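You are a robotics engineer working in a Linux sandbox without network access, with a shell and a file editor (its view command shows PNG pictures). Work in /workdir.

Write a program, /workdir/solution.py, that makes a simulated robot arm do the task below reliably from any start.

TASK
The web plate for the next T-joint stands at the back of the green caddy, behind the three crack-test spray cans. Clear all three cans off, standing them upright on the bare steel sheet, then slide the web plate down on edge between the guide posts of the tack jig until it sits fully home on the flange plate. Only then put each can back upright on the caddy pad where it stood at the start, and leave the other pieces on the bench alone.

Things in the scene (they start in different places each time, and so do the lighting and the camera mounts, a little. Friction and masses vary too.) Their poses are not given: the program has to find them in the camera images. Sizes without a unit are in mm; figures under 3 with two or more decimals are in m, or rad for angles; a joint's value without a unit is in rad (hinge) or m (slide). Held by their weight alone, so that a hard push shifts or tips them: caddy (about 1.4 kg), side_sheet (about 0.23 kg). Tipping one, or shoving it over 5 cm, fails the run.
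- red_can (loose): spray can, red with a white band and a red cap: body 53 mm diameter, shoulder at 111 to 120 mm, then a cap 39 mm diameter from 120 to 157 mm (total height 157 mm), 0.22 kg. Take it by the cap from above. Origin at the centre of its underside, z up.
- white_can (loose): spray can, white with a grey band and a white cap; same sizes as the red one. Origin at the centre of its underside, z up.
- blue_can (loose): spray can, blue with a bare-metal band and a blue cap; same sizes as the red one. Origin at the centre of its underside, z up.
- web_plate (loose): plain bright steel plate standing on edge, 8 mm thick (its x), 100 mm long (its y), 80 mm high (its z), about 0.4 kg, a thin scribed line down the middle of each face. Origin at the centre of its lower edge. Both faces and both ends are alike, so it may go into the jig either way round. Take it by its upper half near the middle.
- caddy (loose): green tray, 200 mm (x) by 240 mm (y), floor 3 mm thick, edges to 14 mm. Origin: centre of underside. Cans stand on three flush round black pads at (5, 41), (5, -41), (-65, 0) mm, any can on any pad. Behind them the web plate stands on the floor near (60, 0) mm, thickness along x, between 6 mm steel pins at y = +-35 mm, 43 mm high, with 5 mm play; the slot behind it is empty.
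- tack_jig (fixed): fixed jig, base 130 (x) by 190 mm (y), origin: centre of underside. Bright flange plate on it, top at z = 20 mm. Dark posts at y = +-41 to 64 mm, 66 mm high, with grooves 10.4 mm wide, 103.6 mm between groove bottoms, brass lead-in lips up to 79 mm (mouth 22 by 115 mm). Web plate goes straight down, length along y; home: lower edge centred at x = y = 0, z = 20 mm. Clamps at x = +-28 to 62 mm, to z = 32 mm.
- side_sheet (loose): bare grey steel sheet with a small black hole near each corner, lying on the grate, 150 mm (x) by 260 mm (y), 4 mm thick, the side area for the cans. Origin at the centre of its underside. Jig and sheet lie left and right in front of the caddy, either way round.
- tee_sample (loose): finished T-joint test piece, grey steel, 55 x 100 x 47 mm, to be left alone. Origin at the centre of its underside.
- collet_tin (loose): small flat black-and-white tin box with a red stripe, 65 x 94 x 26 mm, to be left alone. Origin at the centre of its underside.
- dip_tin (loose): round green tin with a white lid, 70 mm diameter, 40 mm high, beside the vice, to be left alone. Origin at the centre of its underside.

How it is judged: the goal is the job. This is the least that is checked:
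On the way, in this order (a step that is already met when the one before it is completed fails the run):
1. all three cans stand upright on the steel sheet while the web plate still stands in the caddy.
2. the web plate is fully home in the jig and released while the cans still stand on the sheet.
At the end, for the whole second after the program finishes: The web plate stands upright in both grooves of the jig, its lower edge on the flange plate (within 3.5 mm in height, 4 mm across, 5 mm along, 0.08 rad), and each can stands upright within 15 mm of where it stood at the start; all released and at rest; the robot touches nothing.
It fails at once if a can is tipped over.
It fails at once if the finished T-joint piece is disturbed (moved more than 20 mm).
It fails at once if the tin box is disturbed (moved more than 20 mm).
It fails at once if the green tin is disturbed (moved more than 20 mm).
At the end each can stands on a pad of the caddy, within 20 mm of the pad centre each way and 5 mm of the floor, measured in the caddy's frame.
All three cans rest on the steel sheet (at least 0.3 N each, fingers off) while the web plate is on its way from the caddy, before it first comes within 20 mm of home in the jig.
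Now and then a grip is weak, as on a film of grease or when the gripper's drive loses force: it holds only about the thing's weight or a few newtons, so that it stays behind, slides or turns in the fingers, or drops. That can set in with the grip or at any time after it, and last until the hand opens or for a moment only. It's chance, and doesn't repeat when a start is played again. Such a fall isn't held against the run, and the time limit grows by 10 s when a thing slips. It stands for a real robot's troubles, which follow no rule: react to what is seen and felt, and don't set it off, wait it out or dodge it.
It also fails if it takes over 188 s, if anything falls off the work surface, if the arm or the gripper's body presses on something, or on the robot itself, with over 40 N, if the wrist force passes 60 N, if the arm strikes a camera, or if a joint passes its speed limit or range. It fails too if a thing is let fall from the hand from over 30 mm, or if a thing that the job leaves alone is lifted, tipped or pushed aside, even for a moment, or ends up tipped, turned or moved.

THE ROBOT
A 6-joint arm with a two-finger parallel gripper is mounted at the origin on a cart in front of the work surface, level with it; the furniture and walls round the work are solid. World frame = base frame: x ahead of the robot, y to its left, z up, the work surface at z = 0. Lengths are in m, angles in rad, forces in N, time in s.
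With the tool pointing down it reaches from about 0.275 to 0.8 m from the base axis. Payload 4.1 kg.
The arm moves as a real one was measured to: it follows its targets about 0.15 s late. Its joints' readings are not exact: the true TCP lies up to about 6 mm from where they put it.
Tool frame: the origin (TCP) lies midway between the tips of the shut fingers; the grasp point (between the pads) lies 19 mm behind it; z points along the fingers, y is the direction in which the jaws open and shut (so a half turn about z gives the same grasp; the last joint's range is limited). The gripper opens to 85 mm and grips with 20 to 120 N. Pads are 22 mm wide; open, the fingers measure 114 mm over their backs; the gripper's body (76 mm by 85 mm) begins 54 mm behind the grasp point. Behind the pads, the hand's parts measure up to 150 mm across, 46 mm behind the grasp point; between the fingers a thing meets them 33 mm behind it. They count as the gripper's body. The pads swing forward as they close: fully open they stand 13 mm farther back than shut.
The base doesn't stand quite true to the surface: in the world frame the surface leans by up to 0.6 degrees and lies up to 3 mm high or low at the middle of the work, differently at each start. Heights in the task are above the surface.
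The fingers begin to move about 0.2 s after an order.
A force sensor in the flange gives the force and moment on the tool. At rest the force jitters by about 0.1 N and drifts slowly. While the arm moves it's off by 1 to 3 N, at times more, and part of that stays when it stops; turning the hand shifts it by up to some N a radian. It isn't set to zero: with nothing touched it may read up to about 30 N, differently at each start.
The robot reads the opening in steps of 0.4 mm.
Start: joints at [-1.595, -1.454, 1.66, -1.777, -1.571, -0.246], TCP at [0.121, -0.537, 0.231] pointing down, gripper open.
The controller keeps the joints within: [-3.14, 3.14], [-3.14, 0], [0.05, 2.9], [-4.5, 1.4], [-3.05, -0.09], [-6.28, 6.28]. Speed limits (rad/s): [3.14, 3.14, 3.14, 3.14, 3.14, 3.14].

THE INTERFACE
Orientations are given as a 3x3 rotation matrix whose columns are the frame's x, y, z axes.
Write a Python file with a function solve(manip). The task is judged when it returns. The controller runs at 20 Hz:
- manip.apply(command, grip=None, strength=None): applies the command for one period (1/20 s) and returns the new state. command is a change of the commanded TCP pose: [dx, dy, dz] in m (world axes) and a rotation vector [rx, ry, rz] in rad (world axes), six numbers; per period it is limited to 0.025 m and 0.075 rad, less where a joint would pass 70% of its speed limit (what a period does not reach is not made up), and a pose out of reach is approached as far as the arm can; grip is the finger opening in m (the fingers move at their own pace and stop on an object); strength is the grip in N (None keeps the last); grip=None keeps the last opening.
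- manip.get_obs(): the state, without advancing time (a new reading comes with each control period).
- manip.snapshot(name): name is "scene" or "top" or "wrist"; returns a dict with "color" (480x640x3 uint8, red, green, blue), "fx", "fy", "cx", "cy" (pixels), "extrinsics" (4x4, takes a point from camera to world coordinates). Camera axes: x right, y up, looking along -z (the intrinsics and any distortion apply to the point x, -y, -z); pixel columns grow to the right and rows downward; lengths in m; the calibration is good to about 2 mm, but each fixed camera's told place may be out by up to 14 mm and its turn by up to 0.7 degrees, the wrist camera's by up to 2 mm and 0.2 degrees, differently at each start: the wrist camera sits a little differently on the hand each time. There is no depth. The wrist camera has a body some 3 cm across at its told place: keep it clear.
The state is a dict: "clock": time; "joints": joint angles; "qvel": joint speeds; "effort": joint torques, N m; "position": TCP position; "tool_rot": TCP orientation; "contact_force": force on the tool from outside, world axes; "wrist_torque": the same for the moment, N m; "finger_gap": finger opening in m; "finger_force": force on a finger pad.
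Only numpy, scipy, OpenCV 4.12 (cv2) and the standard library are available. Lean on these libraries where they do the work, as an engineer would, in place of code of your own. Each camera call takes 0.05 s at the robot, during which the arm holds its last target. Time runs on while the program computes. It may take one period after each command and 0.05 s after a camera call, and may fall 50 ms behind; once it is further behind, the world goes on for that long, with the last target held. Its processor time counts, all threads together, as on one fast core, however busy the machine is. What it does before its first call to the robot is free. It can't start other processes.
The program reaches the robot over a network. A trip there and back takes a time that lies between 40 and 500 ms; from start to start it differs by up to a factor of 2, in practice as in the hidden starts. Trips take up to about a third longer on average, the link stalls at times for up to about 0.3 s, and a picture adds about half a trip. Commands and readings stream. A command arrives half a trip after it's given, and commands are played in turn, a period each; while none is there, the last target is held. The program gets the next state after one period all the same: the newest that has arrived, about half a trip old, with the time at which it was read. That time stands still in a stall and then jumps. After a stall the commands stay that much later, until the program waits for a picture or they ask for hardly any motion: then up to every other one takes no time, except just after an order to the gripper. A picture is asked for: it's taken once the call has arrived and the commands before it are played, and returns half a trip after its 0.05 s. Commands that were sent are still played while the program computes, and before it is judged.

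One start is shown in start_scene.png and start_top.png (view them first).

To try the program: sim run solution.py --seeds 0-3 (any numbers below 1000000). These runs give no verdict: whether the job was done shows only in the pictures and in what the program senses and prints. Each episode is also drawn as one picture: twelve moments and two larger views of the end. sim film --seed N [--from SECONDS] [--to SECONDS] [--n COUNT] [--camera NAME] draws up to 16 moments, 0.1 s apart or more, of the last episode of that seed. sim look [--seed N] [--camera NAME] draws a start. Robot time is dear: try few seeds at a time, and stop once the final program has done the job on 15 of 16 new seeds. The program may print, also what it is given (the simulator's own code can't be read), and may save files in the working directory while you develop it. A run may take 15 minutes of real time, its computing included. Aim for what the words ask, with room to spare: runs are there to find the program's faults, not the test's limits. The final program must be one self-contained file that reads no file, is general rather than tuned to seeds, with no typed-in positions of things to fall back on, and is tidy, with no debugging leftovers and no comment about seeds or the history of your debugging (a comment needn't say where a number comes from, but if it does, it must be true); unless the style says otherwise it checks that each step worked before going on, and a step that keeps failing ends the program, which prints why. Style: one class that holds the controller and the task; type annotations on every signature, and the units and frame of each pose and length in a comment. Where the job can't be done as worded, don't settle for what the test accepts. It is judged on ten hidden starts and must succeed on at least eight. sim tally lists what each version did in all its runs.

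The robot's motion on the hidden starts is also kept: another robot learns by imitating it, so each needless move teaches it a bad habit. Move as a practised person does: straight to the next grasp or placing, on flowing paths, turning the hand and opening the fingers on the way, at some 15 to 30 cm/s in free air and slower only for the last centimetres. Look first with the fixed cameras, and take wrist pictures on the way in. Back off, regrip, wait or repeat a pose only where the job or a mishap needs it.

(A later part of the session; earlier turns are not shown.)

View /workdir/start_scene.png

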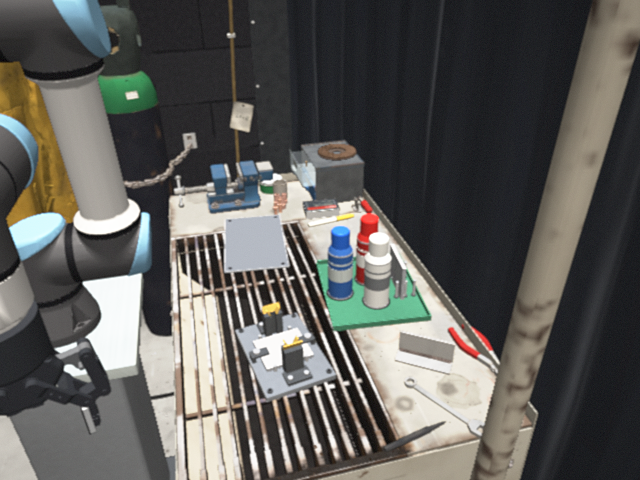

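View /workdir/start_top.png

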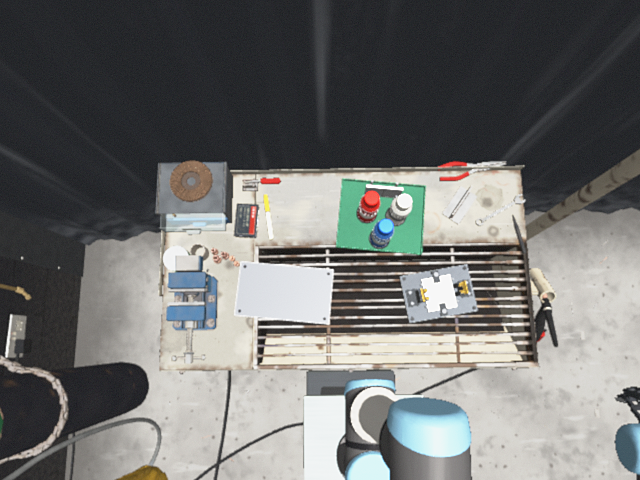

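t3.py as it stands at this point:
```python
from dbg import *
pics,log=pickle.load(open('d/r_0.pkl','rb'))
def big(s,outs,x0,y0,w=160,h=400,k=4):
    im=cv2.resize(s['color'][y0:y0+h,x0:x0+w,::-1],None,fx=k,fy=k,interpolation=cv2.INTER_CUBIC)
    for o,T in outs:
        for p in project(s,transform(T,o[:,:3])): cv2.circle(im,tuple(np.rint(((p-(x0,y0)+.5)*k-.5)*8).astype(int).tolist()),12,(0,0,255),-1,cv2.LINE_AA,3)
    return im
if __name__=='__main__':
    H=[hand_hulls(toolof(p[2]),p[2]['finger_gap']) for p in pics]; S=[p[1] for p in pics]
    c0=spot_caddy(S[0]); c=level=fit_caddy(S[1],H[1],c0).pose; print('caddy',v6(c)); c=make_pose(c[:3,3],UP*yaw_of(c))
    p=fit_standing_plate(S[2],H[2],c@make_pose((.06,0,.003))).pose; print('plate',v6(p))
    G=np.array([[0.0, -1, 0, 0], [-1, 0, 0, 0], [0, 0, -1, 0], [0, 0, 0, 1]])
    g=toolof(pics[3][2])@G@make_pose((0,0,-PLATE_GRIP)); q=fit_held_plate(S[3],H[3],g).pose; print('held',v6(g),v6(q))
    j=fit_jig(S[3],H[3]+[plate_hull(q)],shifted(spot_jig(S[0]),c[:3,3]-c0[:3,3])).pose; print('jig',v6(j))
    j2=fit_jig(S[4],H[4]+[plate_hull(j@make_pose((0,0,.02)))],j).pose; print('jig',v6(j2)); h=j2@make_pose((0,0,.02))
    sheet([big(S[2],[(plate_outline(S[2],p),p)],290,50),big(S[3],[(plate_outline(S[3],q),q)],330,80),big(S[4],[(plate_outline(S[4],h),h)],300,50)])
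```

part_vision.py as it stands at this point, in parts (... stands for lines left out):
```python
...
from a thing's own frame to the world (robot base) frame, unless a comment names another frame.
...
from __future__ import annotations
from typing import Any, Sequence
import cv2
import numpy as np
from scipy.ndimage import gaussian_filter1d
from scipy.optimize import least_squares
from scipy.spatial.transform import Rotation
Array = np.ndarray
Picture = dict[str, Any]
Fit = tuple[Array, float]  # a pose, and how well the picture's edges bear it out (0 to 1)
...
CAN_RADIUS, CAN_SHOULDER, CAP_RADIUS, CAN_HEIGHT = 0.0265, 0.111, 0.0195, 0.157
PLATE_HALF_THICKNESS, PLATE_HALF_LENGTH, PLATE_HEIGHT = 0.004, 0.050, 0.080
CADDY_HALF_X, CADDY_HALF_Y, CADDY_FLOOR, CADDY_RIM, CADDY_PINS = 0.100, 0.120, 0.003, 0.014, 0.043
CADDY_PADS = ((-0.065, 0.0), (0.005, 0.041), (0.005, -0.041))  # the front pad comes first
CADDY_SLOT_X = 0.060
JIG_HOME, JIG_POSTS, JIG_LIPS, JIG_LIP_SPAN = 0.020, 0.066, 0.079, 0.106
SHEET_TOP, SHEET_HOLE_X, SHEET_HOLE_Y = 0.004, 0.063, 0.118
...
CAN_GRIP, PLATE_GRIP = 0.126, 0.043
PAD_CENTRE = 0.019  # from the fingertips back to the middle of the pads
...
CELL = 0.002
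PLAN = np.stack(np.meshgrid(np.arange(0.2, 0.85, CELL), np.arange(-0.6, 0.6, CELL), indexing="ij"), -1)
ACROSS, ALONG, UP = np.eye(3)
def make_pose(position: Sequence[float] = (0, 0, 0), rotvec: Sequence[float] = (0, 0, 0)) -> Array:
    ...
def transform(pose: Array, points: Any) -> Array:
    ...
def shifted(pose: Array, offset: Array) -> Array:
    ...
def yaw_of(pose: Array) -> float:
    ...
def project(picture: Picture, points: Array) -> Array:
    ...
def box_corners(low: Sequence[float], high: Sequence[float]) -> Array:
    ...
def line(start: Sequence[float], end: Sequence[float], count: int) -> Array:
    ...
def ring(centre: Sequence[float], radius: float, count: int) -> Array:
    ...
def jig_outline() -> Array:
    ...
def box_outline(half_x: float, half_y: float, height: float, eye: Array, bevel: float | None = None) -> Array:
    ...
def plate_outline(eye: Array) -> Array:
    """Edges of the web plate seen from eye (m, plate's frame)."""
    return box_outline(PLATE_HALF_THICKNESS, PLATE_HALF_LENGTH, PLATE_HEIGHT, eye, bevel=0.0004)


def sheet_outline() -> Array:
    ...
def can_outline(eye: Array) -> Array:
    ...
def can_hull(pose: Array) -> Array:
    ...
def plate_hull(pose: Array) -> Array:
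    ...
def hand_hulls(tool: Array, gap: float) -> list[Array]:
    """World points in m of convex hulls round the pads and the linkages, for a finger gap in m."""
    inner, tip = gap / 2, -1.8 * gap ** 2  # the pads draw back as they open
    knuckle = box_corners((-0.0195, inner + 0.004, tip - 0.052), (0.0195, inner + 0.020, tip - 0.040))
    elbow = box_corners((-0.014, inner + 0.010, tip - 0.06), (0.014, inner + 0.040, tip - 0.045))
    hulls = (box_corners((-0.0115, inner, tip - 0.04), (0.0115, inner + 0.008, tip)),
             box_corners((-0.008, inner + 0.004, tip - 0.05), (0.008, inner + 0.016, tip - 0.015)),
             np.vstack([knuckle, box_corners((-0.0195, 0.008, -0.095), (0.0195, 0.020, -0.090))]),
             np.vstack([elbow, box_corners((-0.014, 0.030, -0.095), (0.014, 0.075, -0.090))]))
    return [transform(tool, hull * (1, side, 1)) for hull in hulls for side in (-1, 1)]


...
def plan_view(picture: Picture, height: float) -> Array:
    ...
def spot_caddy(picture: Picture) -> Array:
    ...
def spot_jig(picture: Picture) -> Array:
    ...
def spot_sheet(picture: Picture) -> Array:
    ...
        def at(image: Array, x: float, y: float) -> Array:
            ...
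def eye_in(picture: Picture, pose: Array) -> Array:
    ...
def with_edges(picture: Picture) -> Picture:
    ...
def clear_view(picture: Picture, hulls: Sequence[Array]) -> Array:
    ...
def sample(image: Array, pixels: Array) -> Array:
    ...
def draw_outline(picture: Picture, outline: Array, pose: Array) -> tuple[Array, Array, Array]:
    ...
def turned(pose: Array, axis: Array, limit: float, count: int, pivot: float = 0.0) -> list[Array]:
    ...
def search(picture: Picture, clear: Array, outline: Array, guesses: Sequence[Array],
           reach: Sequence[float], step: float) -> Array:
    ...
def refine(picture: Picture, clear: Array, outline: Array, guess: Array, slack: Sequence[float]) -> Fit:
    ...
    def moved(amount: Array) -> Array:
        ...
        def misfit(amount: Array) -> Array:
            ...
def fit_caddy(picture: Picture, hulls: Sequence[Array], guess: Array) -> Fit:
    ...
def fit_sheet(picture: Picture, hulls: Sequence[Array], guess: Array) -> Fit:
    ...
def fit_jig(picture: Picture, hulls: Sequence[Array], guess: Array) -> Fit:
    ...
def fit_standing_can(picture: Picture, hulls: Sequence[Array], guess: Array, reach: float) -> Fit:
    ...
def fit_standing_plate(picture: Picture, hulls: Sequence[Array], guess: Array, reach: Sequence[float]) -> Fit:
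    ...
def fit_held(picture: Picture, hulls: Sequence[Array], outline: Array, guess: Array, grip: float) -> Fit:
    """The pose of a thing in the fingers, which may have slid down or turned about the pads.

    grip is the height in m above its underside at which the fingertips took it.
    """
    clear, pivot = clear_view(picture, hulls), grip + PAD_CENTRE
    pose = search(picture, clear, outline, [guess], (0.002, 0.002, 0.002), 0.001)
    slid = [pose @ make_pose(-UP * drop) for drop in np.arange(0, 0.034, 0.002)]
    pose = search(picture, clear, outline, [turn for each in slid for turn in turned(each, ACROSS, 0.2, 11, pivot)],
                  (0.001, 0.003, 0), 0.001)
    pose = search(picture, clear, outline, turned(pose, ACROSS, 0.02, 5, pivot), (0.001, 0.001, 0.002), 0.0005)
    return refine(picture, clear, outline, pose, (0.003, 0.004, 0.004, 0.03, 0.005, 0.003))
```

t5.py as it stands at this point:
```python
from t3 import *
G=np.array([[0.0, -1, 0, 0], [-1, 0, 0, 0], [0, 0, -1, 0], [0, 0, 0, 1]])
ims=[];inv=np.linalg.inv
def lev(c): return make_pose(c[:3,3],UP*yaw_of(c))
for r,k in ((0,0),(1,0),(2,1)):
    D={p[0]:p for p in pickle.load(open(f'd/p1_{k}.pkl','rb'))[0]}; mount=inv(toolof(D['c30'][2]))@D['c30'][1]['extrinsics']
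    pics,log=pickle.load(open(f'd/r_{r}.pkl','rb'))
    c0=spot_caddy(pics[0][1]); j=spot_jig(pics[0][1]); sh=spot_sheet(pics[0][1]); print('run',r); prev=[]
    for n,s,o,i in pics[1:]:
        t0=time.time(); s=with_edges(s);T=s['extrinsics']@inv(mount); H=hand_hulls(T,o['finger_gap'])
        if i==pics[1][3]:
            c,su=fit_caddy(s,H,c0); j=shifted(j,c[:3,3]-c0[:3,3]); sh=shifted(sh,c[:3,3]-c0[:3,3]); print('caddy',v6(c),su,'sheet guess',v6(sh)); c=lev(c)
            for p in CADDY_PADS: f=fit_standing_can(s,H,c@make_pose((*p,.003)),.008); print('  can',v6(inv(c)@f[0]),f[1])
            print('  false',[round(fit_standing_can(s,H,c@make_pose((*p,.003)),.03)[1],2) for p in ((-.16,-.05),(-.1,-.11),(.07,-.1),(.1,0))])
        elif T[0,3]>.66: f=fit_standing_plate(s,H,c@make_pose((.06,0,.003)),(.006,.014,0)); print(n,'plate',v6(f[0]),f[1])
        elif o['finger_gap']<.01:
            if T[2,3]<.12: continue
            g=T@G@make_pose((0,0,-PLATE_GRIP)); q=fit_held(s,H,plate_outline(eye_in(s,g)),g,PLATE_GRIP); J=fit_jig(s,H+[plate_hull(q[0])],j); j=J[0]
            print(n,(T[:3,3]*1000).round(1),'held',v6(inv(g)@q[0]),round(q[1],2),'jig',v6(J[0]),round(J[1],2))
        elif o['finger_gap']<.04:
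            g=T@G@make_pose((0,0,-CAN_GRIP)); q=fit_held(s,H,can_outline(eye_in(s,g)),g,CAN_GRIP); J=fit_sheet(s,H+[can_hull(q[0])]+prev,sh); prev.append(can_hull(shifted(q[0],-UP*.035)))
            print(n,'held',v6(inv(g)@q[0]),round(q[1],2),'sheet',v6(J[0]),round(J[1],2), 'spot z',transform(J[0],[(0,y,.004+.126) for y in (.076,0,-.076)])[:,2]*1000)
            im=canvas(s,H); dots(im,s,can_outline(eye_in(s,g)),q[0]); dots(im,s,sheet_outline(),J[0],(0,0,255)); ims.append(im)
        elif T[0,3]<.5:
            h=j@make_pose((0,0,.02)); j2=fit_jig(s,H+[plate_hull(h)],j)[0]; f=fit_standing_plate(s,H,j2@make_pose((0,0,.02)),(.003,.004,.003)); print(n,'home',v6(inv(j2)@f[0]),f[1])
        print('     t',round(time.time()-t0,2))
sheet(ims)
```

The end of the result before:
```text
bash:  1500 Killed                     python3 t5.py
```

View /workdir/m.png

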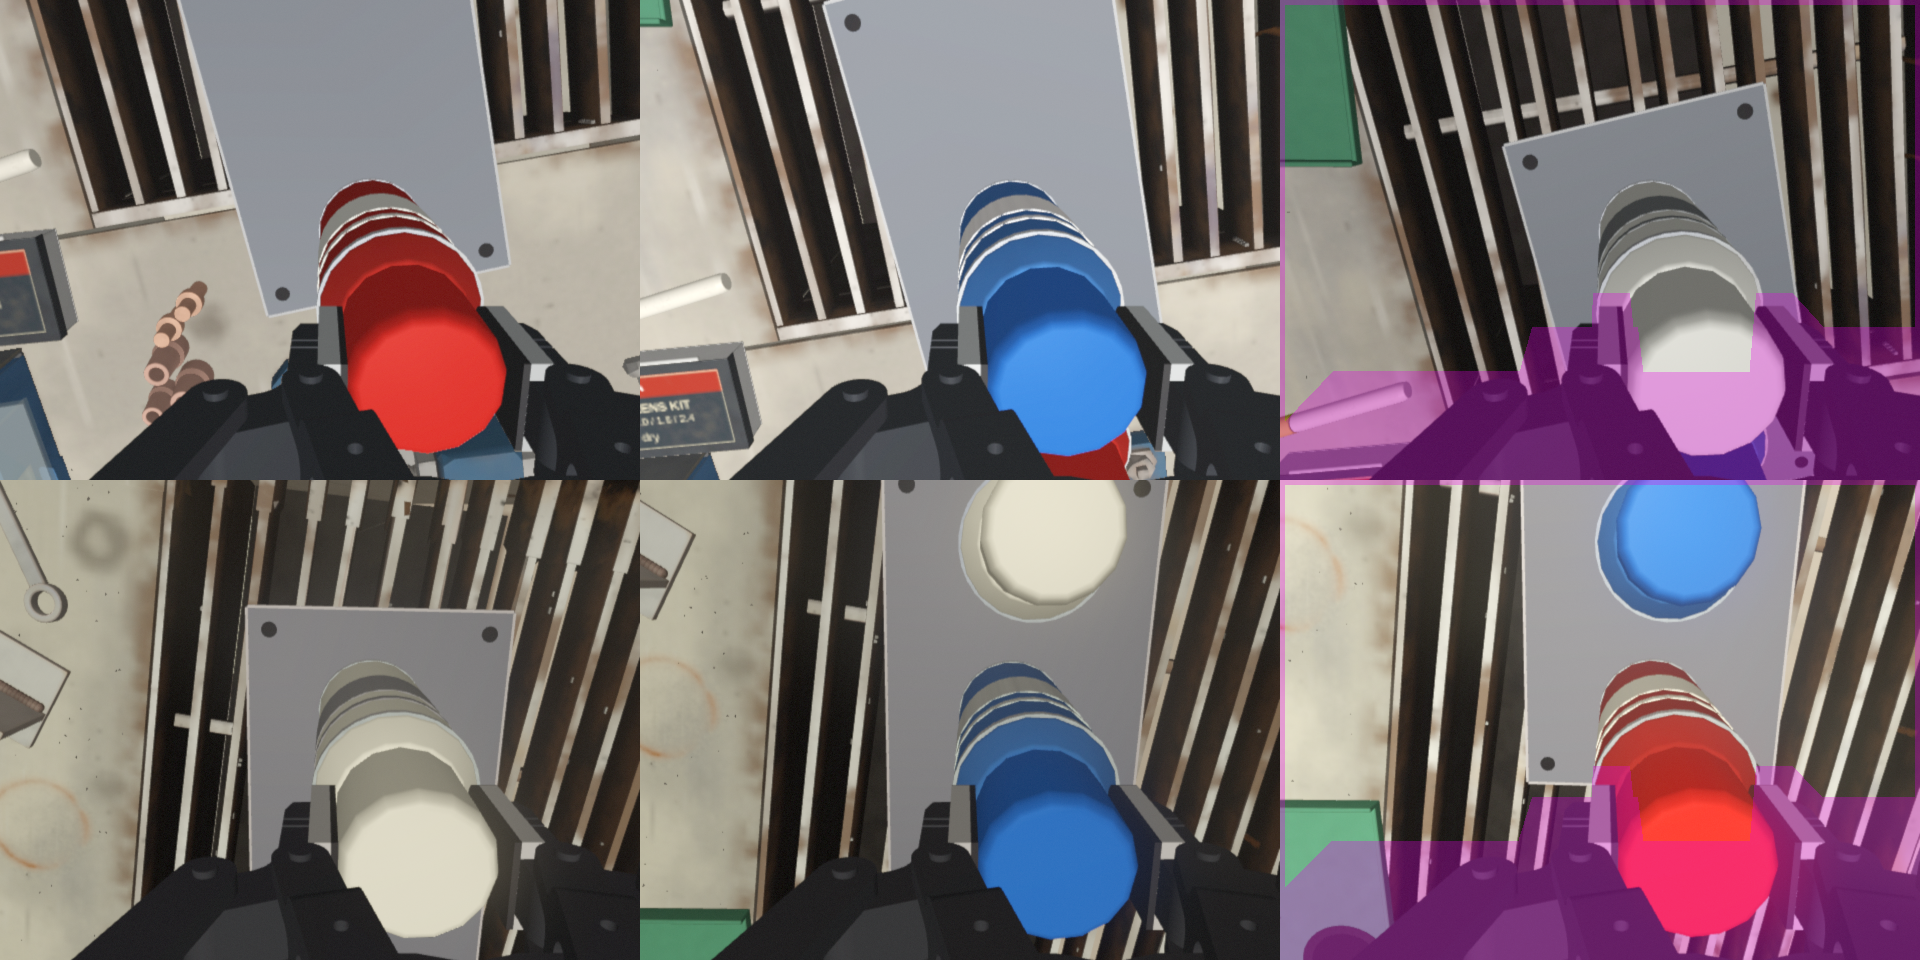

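```bash
cd /workdir; ls -la part_vision.py; grep -n "^def " part_vision.py; (ulimit -v 6000000; python3 -u t5.py 2>&1 | tail -60)
```

```text
-rw-r--r-- 1 agent agent 21554 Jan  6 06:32 part_vision.py
44:def make_pose(position: Sequence[float] = (0, 0, 0), rotvec: Sequence[float] = (0, 0, 0)) -> Array:
52:def transform(pose: Array, points: Any) -> Array:
57:def shifted(pose: Array, offset: Array) -> Array:
62:def yaw_of(pose: Array) -> float:
66:def project(picture: Picture, points: Array) -> Array:
73:def box_corners(low: Sequence[float], high: Sequence[float]) -> Array:
80:def line(start: Sequence[float], end: Sequence[float], count: int) -> Array:
86:def ring(centre: Sequence[float], radius: float, count: int) -> Array:
93:def jig_outline() -> Array:
113:def box_outline(half_x: float, half_y: float, height: float, eye: Array, bevel: float | None = None) -> Array:
134:def plate_outline(eye: Array) -> Array:
139:def sheet_outline() -> Array:
148:def can_outline(eye: Array) -> Array:
159:def can_hull(pose: Array) -> Array:
165:def plate_hull(pose: Array) -> Array:
171:def hand_hulls(tool: Array, gap: float) -> list[Array]:
185:def plan_view(picture: Picture, height: float) -> Array:
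191:def spot_caddy(picture: Picture) -> Array:
203:def spot_jig(picture: Picture) -> Array:
217:def spot_sheet(picture: Picture) -> Array:
242:def eye_in(picture: Picture, pose: Array) -> Array:
247:def with_edges(picture: Picture) -> Picture:
258:def clear_view(picture: Picture, hulls: Sequence[Array]) -> Array:
266:def sample(image: Array, pixels: Array) -> Array:
271:def draw_outline(picture: Picture, outline: Array, pose: Array) -> tuple[Array, Array, Array]:
279:def turned(pose: Array, axis: Array, limit: float, count: int, pivot: float = 0.0) -> list[Array]:
285:def search(picture: Picture, clear: Array, outline: Array, guesses: Sequence[Array],
300:def refine(picture: Picture, clear: Array, outline: Array, guess: Array, slack: Sequence[float]) -> Fit:
337:def fit_caddy(picture: Picture, hulls: Sequence[Array], guess: Array) -> Fit:
351:def fit_sheet(picture: Picture, hulls: Sequence[Array], guess: Array) -> Fit:
359:def fit_jig(picture: Picture, hulls: Sequence[Array], guess: Array) -> Fit:
367:def fit_standing_can(picture: Picture, hulls: Sequence[Array], guess: Array, reach: float) -> Fit:
375:def fit_standing_plate(picture: Picture, hulls: Sequence[Array], guess: Array, reach: Sequence[float]) -> Fit:
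383:def fit_held(picture: Picture, hulls: Sequence[Array], outline: Array, guess: Array, grip: float) -> Fit:
run 0
caddy [636.49 -34.55  -2.12   0.27   0.71 -10.69] 0.9657436111385796 sheet guess [398.15 234.63  -2.12   0.     0.     3.  ]
  can [-63.45   0.15   2.88   0.     0.     0.  ] 0.8417697130336914
  can [ 6.15 41.76  2.9   0.    0.    0.  ] 0.8889972719522072
  can [  6.5  -41.85   3.07  -0.     0.    -0.  ] 0.8523924605703758
  false [0.22, 0.13, 0.13, 0.0]
     t 0.54
wrist25.4 plate [697.93 -41.07   2.29   0.17   0.47 -10.45] 0.8865208317806665
     t 0.08
wrist29.7 [ 405.9 -205.5  139.4] held [-2.72  1.   -6.73 -0.09  0.11  0.03] 0.79 jig [ 401.77 -207.83   -2.67    0.49    0.35    2.6 ] 0.94
     t 0.33
wrist33.8 home [-0.92 -1.53 20.4   0.07  0.73  0.11] 0.7178514886755247
     t 0.28
     t 0.02
run 1
caddy [636.49 -34.55  -2.09   0.26   0.7  -10.69] 0.9654881204194435 sheet guess [398.15 234.64  -2.09   0.     0.     3.  ]
  can [-63.44   0.15   2.89   0.     0.    -0.  ] 0.8432237124343003
  can [ 6.16 41.8   2.9   0.    0.    0.  ] 0.8894258104418017
  can [  6.5  -41.86   3.07  -0.     0.    -0.  ] 0.8521986732668841
  false [0.23, 0.14, 0.0, 0.0]
     t 0.52
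wrist8.1 held [-1.22  2.49 -0.28  0.2  -0.02 -0.  ] 0.86 sheet [395.12 228.22  -1.53  -0.02   0.07   2.39] 0.98 spot z [128.4455 128.4746 128.5037]
Traceback (most recent call last):
  File "/workdir/t5.py", line 23, in <module>
    im=canvas(s,H); dots(im,s,can_outline(eye_in(s,g)),q[0]); dots(im,s,sheet_outline(),J[0],(0,0,255)); ims.append(im)
  File "/workdir/dbg.py", line 8, in canvas
    im=s['color'][...,::-1].copy(); m=~clear_view(s,hulls); im[m]=im[m]*.7+np.array([70,0,70]); return im
                                                                  ~~~~~^~~
numpy._core._exceptions._ArrayMemoryError: Unable to allocate 4.39 GiB for an array with shape (480, 640, 640, 3) and data type float64
```

```bash
cd /workdir; sed -i 's/m=~clear_view(s,hulls)/m=clear_view(s,hulls)==0/' dbg.py; python3 t5.py
```

View /workdir/m.png

```text
run 0
caddy [636.49 -34.55  -2.12   0.27   0.71 -10.69] 0.9657436111385796 sheet guess [398.15 234.63  -2.12   0.     0.     3.  ]
  can [-63.45   0.15   2.88   0.     0.     0.  ] 0.8417697130336914
  can [ 6.15 41.76  2.9   0.    0.    0.  ] 0.8889972719522072
  can [  6.5  -41.85   3.07  -0.     0.    -0.  ] 0.8523924605703758
  false [0.22, 0.13, 0.13, 0.0]
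     t 0.49
wrist25.4 plate [697.93 -41.07   2.29   0.17   0.47 -10.45] 0.8865208317806665
     t 0.07
wrist29.7 [ 405.9 -205.5  139.4] held [-2.72  1.   -6.73 -0.09  0.11  0.03] 0.79 jig [ 401.77 -207.83   -2.67    0.49    0.35    2.6 ] 0.94
     t 0.29
wrist33.8 home [-0.92 -1.53 20.4   0.07  0.73  0.11] 0.7178514886755247
     t 0.25
     t 0.02
run 1
caddy [636.49 -34.55  -2.09   0.26   0.7  -10.69] 0.9654881204194435 sheet guess [398.15 234.64  -2.09   0.     0.     3.  ]
  can [-63.44   0.15   2.89   0.     0.    -0.  ] 0.8432237124343003
  can [ 6.16 41.8   2.9   0.    0.    0.  ] 0.8894258104418017
  can [  6.5  -41.86   3.07  -0.     0.    -0.  ] 0.8521986732668841
  false [0.23, 0.14, 0.0, 0.0]
     t 0.45
wrist8.1 held [-1.22  2.49 -0.28  0.2  -0.02 -0.  ] 0.86 sheet [395.12 228.22  -1.53  -0.02   0.07   2.39] 0.98 spot z [128.4455 128.4746 128.5037]
     t 0.3
wrist17.4 held [-1.44  3.13  0.34  0.49 -0.11 -0.  ] 0.85 sheet [395.29 228.64  -2.13  -0.04   0.01   2.63] 0.98 spot z [127.8147 127.8713 127.9278]
     t 0.31
wrist24.9 held [-0.71  3.07  2.11  0.9   0.04  0.  ] 0.91 sheet [396.13 230.62   0.32   0.01  -0.01   2.62] 0.95 spot z [130.3392 130.3229 130.3066]
     t 0.31
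wrist29.5 plate [697.73 -40.93   2.03   0.19   0.61 -10.49] 0.8879423321832813
     t 0.07
wrist33.8 [ 405.8 -205.5  139.5] held [-1.12  0.61 -5.99  0.11 -0.15  0.01] 0.84 jig [ 401.79 -207.82   -2.64    0.5     0.34    2.59] 0.93
     t 0.32
wrist35.0 [ 401.6 -207.7  121.4] held [-1.09  0.62 -5.91  0.12 -0.17  0.01] 0.84 jig [ 401.96 -207.84   -2.56    0.56    0.48    2.58] 0.94
     t 0.31
wrist54.4 home [-0.28  0.14 20.17  0.2   0.32  0.09] 0.8583583979590987
     t 0.25
run 2
caddy [635.06  59.81  -5.3   -0.16   0.56   8.46] 0.9317863018044886 sheet guess [ 413.85 -241.71   -5.3     0.      0.      9.  ]
  can [-63.42  -0.72   2.81   0.    -0.    -0.  ] 0.8460626218956675
  can [ 7.82 39.78  3.11  0.    0.   -0.  ] 0.8555925243811536
  can [  7.95 -40.69   2.63  -0.    -0.     0.  ] 0.8395649441917304
  false [0.15, 0.14, 0.0, 0.0]
     t 0.37
wrist8.9 held [0.68 2.89 2.89 0.98 0.12 0.  ] 0.82 sheet [ 408.66 -234.66   -4.09    0.05    0.03    7.35] 0.97 spot z [125.9814 125.9105 125.8396]
     t 0.26
wrist18.6 held [-0.67  3.7  -0.29  0.34  0.16  0.  ] 0.81 sheet [ 407.83 -236.34   -4.35    0.04    0.02    7.44] 0.97 spot z [125.7039 125.6495 125.5952]
     t 0.32
wrist26.5 held [-0.77  2.7  -0.7  -0.08  0.15 -0.  ] 0.77 sheet [ 407.02 -237.28   -4.42    0.05    0.01    7.31] 0.97 spot z [125.6417 125.5804 125.519 ]
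     t 0.3
wrist31.3 plate [695.71  69.77  -1.15   0.01   1.15   8.77] 0.9313696344144231
     t 0.08
wrist35.5 [414.4 234.1 135.9] held [ 0.76  0.11 -8.66  0.27 -0.09 -0.  ] 0.8 jig [409.62 238.3   -2.55  -0.34   0.76   5.68] 0.94
     t 0.28
wrist36.8 [409.4 238.2 121.4] held [ 0.85  0.11 -8.34  0.29 -0.11  0.01] 0.79 jig [409.63 238.28  -2.61  -0.36   0.94   5.69] 0.94
     t 0.24
wrist58.5 home [ 0.86 -0.86 19.31  0.08  0.08  0.13] 0.7190446150885934
     t 0.25
```

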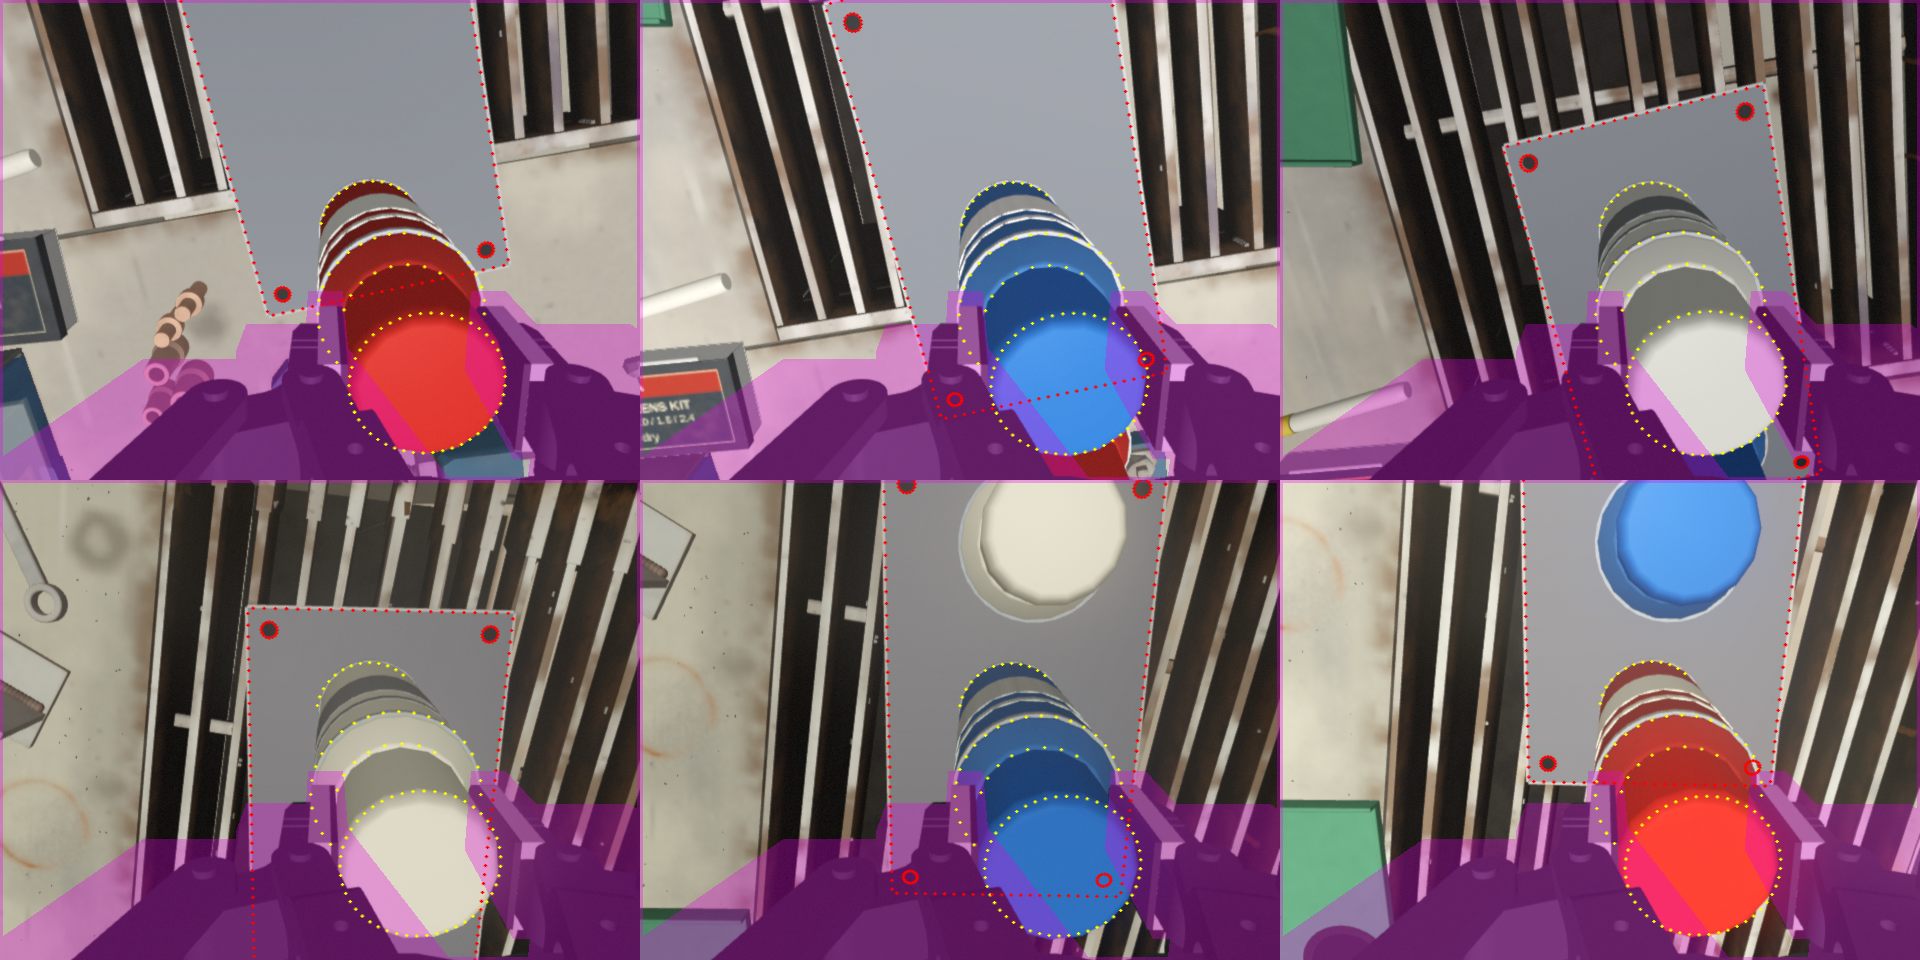

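```bash
cd /workdir; cat > t6.py <<'E'
from t3 import *
G=np.array([[0.0, -1, 0, 0], [-1, 0, 0, 0], [0, 0, -1, 0], [0, 0, 0, 1]])
ims=[];inv=np.linalg.inv
for r,k,idx,tr in ((0,0,3,(-1.0,.5,0.5)),(1,0,6,(-1.0,.5,-2.5)),(2,1,6,(1.0,0,-4.4))):
    D={p[0]:p for p in pickle.load(open(f'd/p1_{k}.pkl','rb'))[0]}; mount=inv(toolof(D['c30'][2]))@D['c30'][1]['extrinsics']
    n,s,o,i=pickle.load(open(f'd/r_{r}.pkl','rb'))[0][idx]
    T=s['extrinsics']@inv(mount); g=T@G@make_pose((0,0,-PLATE_GRIP))@make_pose(np.array(tr)/1000)
    ims.append(big(s,[(box_outline(.004,.05,.08,eye_in(s,g),0.0),g)],372,130,105,190,6))
sheet(ims,3)
E
python3 t6.py
```

View /workdir/m.png

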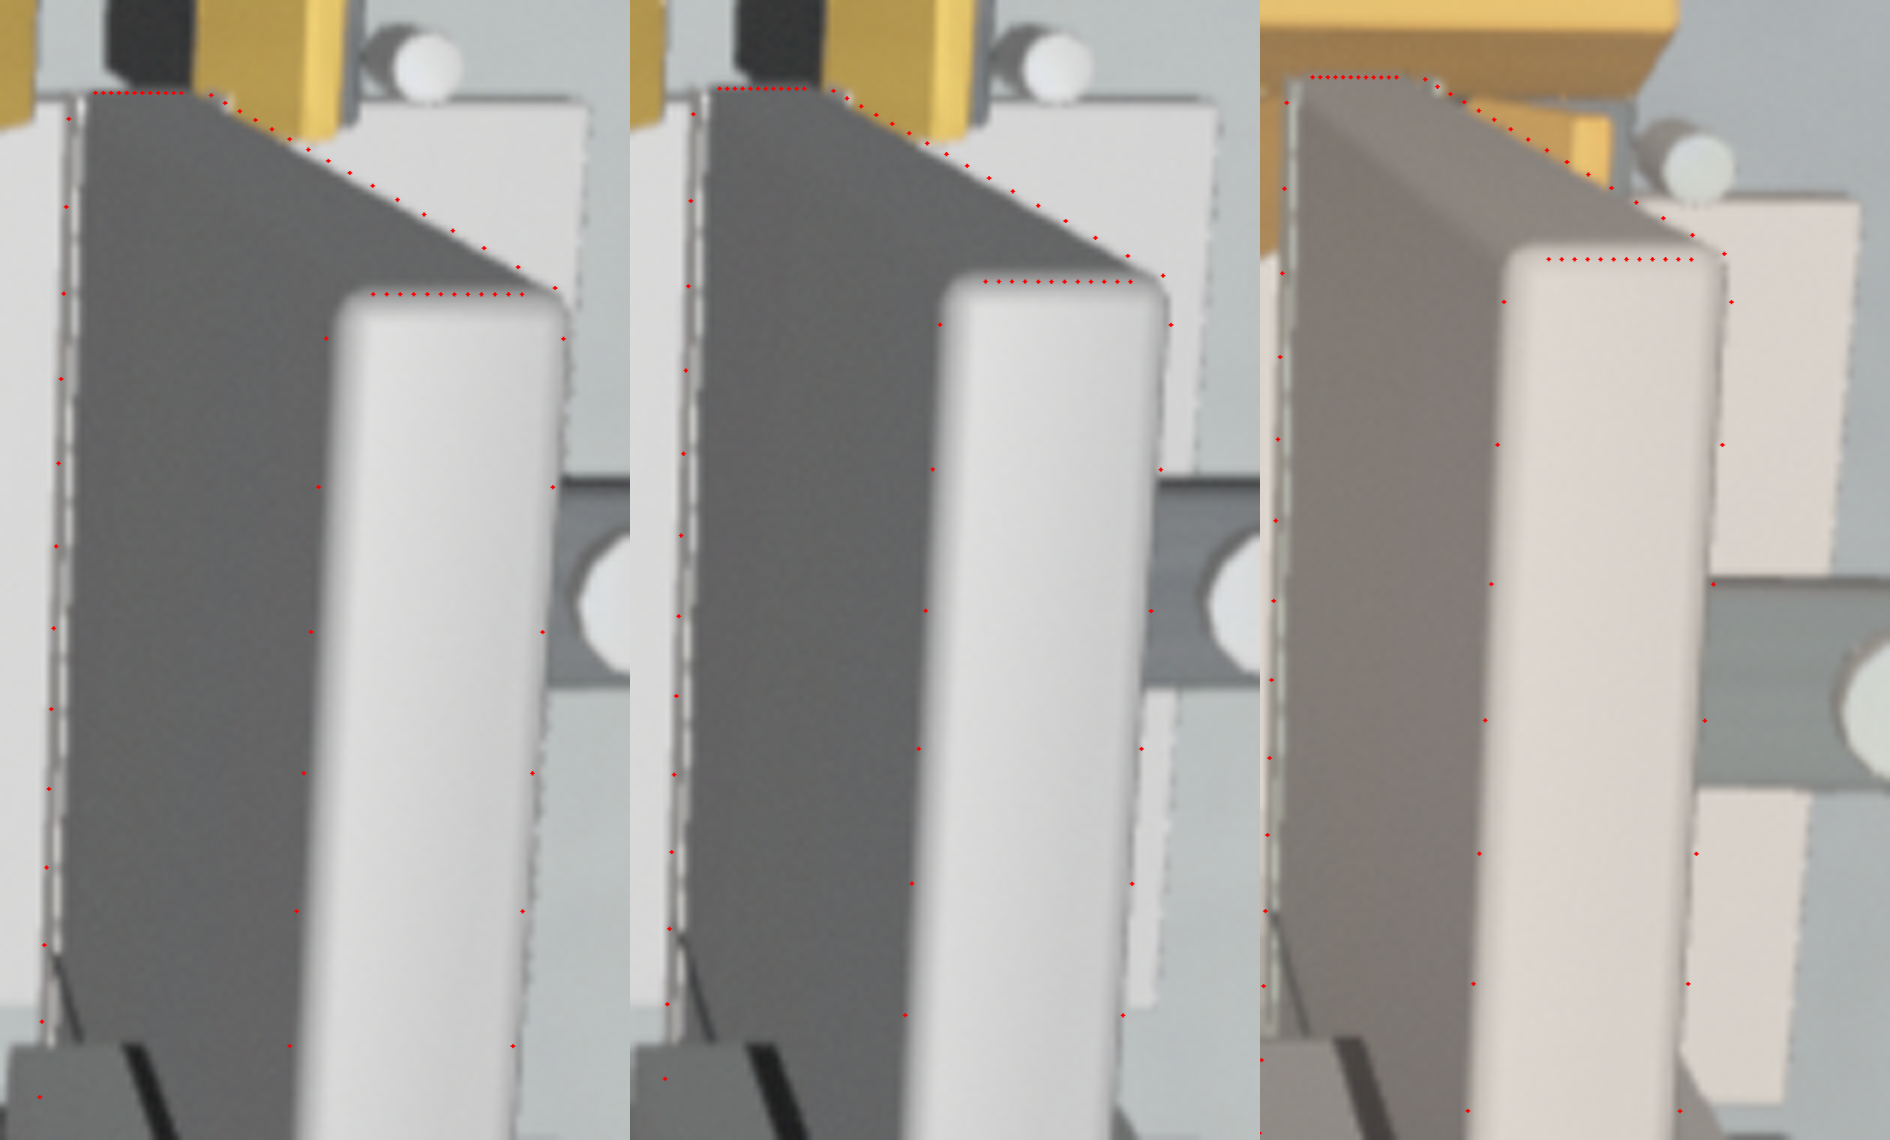

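```bash
cd /workdir; cat > t7.py <<'E'
from t3 import *
inv=np.linalg.inv
def pads(gap):
    inner,tip=500*gap,-1800*gap**2
    return np.vstack([part for s in (-1,1) for part in (line((-8,s*inner,tip),(8,s*inner,tip),20),line((11,s*(inner+1.5),tip),(11,s*(inner+6),tip),8))])
ims=[]
d=pickle.load(open('d/s_0.pkl','rb')); L=[(0,d['wrist'],d['obs']['finger_gap'])]; M={}
for k in (0,1):
    D={p[0]:p for p in pickle.load(open(f'd/p1_{k}.pkl','rb'))[0]}; M[k]=inv(toolof(D['c30'][2]))@D['c30'][1]['extrinsics']
    L+=[(k,D[t][1],D[t][2]['finger_gap']) for t in ('c30','s20')]
for r,k in ((1,0),(2,1)):
    P=pickle.load(open(f'd/r_{r}.pkl','rb'))[0]; L+=[(k,P[i][1],P[i][2]['finger_gap']) for i in (1,5)]
for k,s,gap in L:
    s=with_edges(s); T=s['extrinsics']@inv(M[k]); cl=clear_view(s,[])
    p=search(s,cl,pads(gap),[T],(.003,.003,.003),.0005); f=refine(s,cl,pads(gap),p,(.003,.003,.003,1e-4,1e-4,1e-4)); print(k,round(gap,4),v6(inv(T)@f[0])[:3],round(f[1],2))
    ims.append(big(s,[(pads(gap),f[0])],220,290,400,110,3))
sheet(ims[:1]+ims[-5:],1)
E
python3 t7.py
```

View /workdir/m.png

```text
0 0.0855 [-3.47  0.68 -0.75] 0.95
0 0.0651 [-3.43  0.63  0.61] 0.69
0 0.0651 [-3.39  0.65  0.45] 0.99
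1 0.0651 [-3.2  -1.32  0.71] 0.9
1 0.0651 [-3.13 -1.31  0.92] 0.82
0 0.0855 [-3.53  0.67 -0.78] 0.97
0 0.0598 [-3.15  0.55 -0.05] 0.88
1 0.0855 [-3.17 -1.32 -0.57] 0.95
1 0.0598 [-2.83 -1.4   0.14] 0.87
```

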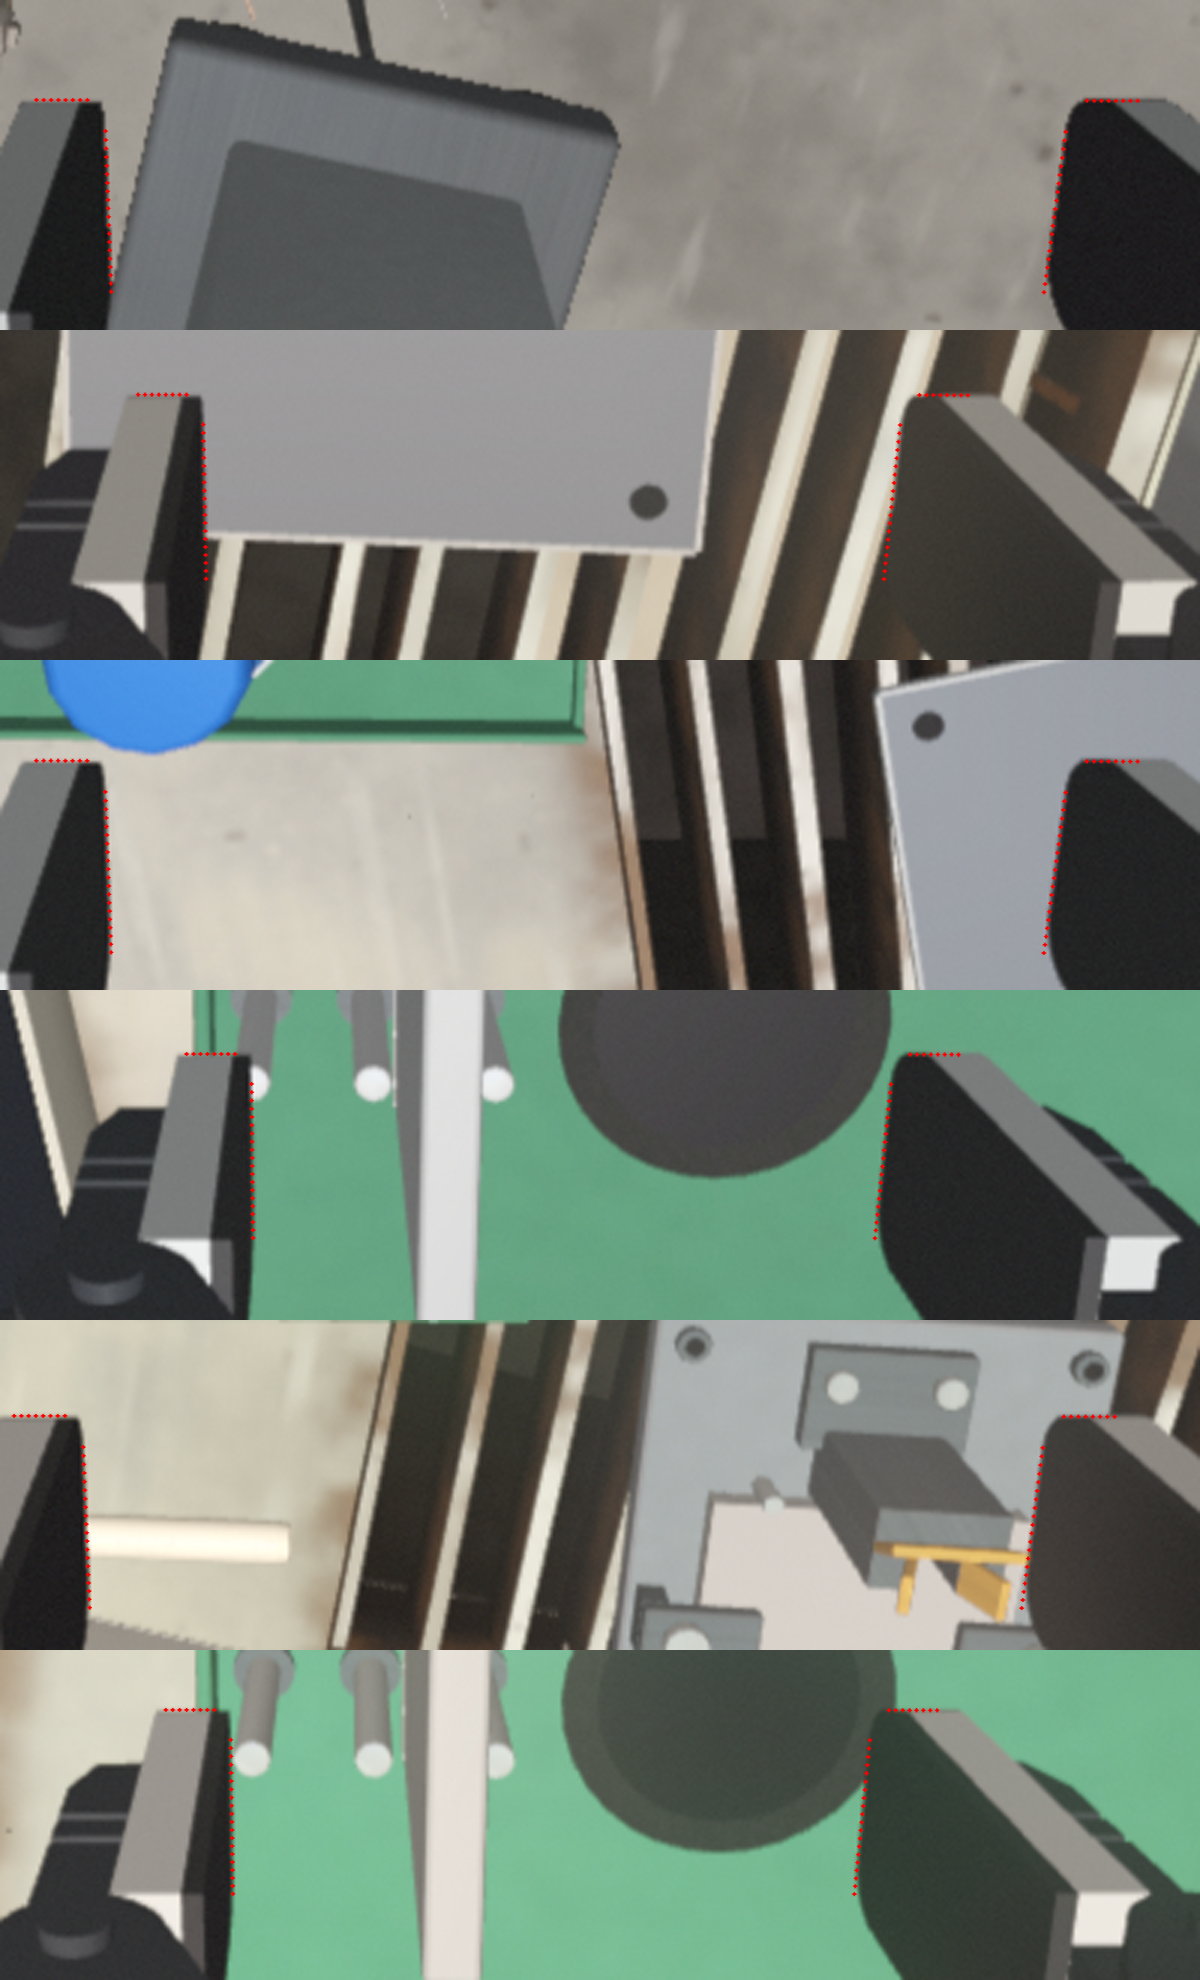

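```bash
cd /workdir; python3 - <<'E'
s=open('part_vision.py').read()
def cut(a,b,new):
    global s
    i=s.index(a); j=s.index(b,i) if b else len(s); s=s[:i]+new+s[j:]
s=s.replace('''def can_hull(''','''def pad_setback(gap: float) -> float:
    """How far in m the fingertips stand behind the TCP at a finger gap in m."""
    return 1.8 * gap ** 2


def pads_outline(gap: float) -> Array:
    """The tips of both finger pads in the tool frame, at a finger gap in m."""
    inner, tip = 500 * gap, -1000 * pad_setback(gap)
    return np.vstack([line((-8, side * inner, tip), (4, side * inner, tip), 20) for side in (-1, 1)]
                     + [line((7.7, side * (inner + 1.5), tip), (7.7, side * (inner + 6), tip), 8) for side in (-1, 1)])


def can_hull(''',1)
s=s.replace("gap / 2, -1.8 * gap ** 2  # the pads draw back as they open","gap / 2, -pad_setback(gap)")
s=s.replace("box_corners((-0.0115, inner, tip - 0.04), (0.0115, inner + 0.008, tip))","box_corners((-0.009, inner, tip - 0.04), (0.009, inner + 0.008, tip))")
s=s.replace("box_corners((-0.0195, inner + 0.004, tip - 0.052), (0.0195, inner + 0.020, tip - 0.040))","box_corners((-0.018, inner + 0.006, tip - 0.052), (0.018, inner + 0.020, tip - 0.043))")
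s=s.replace("box_corners((-0.0195, 0.008, -0.095), (0.0195, 0.020, -0.090))","box_corners((-0.018, 0.010, -0.095), (0.018, 0.020, -0.090))")
s=s.replace('''def fit_caddy(''','''def fit_pads(picture: Picture, tool: Array, gap: float) -> Fit:
    """The tool's pose as the camera sees it, from the finger pads at a gap in m."""
    clear, outline = clear_view(picture, []), pads_outline(gap)
    pose = search(picture, clear, outline, [tool], (0.003, 0.003, 0.003), 0.0005)
    return refine(picture, clear, outline, pose, (0.003, 0.003, 0.003, 1e-4, 1e-4, 1e-4))


def fit_caddy(''',1)
cut("    pose = search(picture, clear, outline, [guess], (0.002, 0.002, 0.002), 0.001)",None,'''    slid = [guess @ make_pose(-UP * drop) for drop in np.arange(-0.004, 0.034, 0.002)]
    guesses = [turn for pose in slid for turn in turned(pose, ACROSS, 0.21, 15, pivot)]
    pose = search(picture, clear, outline, guesses, (0, 0.005, 0), 0.001)
    pose = search(picture, clear, outline, turned(pose, ACROSS, 0.02, 5, pivot), (0, 0.0015, 0.002), 0.0005)
    return refine(picture, clear, outline, pose, (0.0001, 0.004, 0.004, 0.03, 0.0005, 0.002))
''')
s=s.replace("bevel=0.0004","bevel=0.0003")
open('part_vision.py','w').write(s)
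t=open('t5.py').read()
t=t.replace("s=with_edges(s);T=s['extrinsics']@inv(mount);","s=with_edges(s);T=s['extrinsics']@inv(mount); s['extrinsics']=T@make_pose((0,(-.00066,.00132)[k],0))@mount;")
open('t5.py','w').write(t)
E
python3 t5.py | grep -v "^     t"
```

```text
run 0
caddy [637.14 -34.67  -2.11   0.27   0.7  -10.69] 0.965919927316483 sheet guess [398.79 234.51  -2.11   0.     0.     3.  ]
  can [-63.44   0.2    2.86   0.     0.    -0.  ] 0.8423586876838192
  can [ 6.18 41.72  2.94  0.    0.   -0.  ] 0.8898504903024481
  can [  6.5  -41.85   3.06  -0.     0.     0.  ] 0.8528487873168886
  false [0.23, 0.13, 0.14, 0.0]
wrist25.4 plate [698.58 -41.17   2.21   0.14   0.44 -10.44] 0.888464461506018
wrist29.7 [ 405.9 -205.5  139.4] held [ 0.    0.38  1.17  0.19 -0.    0.  ] 0.85 jig [ 402.43 -207.79   -2.66    0.49    0.35    2.6 ] 0.94
wrist33.8 home [-0.92 -1.54 20.37  0.06  0.7   0.06] 0.718411885982349
run 1
caddy [637.13 -34.67  -2.1    0.27   0.69 -10.69] 0.9655694892505047 sheet guess [398.78 234.52  -2.1    0.     0.     3.  ]
  can [-63.44   0.16   2.88   0.     0.     0.  ] 0.8430375200806819
  can [ 6.16 41.76  2.92  0.    0.    0.  ] 0.8895334202873446
  can [  6.51 -41.86   3.08  -0.     0.     0.  ] 0.8529839604438997
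  false [0.23, 0.14, 0.14, 0.0]
wrist8.1 held [-0.    2.08  2.02  0.75  0.    0.  ] 0.82 sheet [395.76 228.09  -1.5   -0.02   0.07   2.4 ] 0.98 spot z [128.4746 128.4965 128.5184]
wrist17.4 held [0.   2.62 2.54 0.84 0.   0.  ] 0.87 sheet [395.93 228.51  -2.16  -0.04   0.01   2.63] 0.98 spot z [127.7876 127.8444 127.9011]
wrist24.9 held [0.   3.08 2.13 0.92 0.   0.  ] 0.91 sheet [396.21 230.64  -1.54   0.32   0.1    2.53] 0.93 spot z [128.8882 128.4606 128.033 ]
wrist29.5 plate [698.38 -41.     1.94   0.17   0.58 -10.5 ] 0.8896740758253558
wrist33.8 [ 405.8 -205.5  139.5] held [ 0.    0.28 -1.58  0.23 -0.    0.01] 0.77 jig [ 402.45 -207.79   -2.65    0.51    0.35    2.59] 0.93
wrist35.0 [ 401.6 -207.7  121.4] held [ 0.    0.29 -1.71  0.23 -0.    0.01] 0.78 jig [ 402.62 -207.81   -2.56    0.56    0.47    2.57] 0.94
wrist54.4 home [-0.28  0.25 19.89  0.2   0.32  0.07] 0.86482580687952
run 2
caddy [633.75  59.61  -5.32  -0.16   0.56   8.45] 0.9316578213987671 sheet guess [ 412.54 -241.91   -5.32    0.      0.      9.  ]
  can [-63.43  -0.73   2.8    0.    -0.     0.  ] 0.8469405872157568
  can [ 7.82 39.81  3.09  0.    0.   -0.  ] 0.8551747375404553
  can [  8.01 -40.68   2.57  -0.    -0.     0.  ] 0.8420245878794955
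  false [0.15, 0.14, 0.0, 0.0]
wrist8.9 held [-0.    3.    3.86  1.2   0.    0.  ] 0.77 sheet [ 407.38 -234.86   -4.11    0.05    0.03    7.34] 0.97 spot z [125.9549 125.892  125.8291]
wrist18.6 held [0.   4.41 3.57 1.53 0.   0.  ] 0.75 sheet [ 406.54 -236.54   -4.36    0.05    0.02    7.43] 0.97 spot z [125.7129 125.6424 125.5719]
wrist26.5 held [0.02 3.65 3.77 1.57 0.   0.  ] 0.72 sheet [ 405.72 -237.5    -4.4     0.05    0.01    7.31] 0.98 spot z [125.6611 125.5962 125.5312]
wrist31.3 plate [694.38  69.63  -1.28  -0.03   1.11   8.76] 0.9315520377784746
wrist35.5 [414.4 234.1 135.9] held [-0.   -0.28 -3.61  0.37  0.   -0.  ] 0.76 jig [408.29 238.16  -2.57  -0.33   0.77   5.69] 0.94
wrist36.8 [409.4 238.2 121.4] held [-0.01 -0.24 -3.95  0.37 -0.    0.  ] 0.76 jig [408.32 238.14  -2.63  -0.36   0.92   5.69] 0.94
wrist58.5 home [ 0.78 -0.41 18.6   0.08  0.08  0.06] 0.7490008774347823
```

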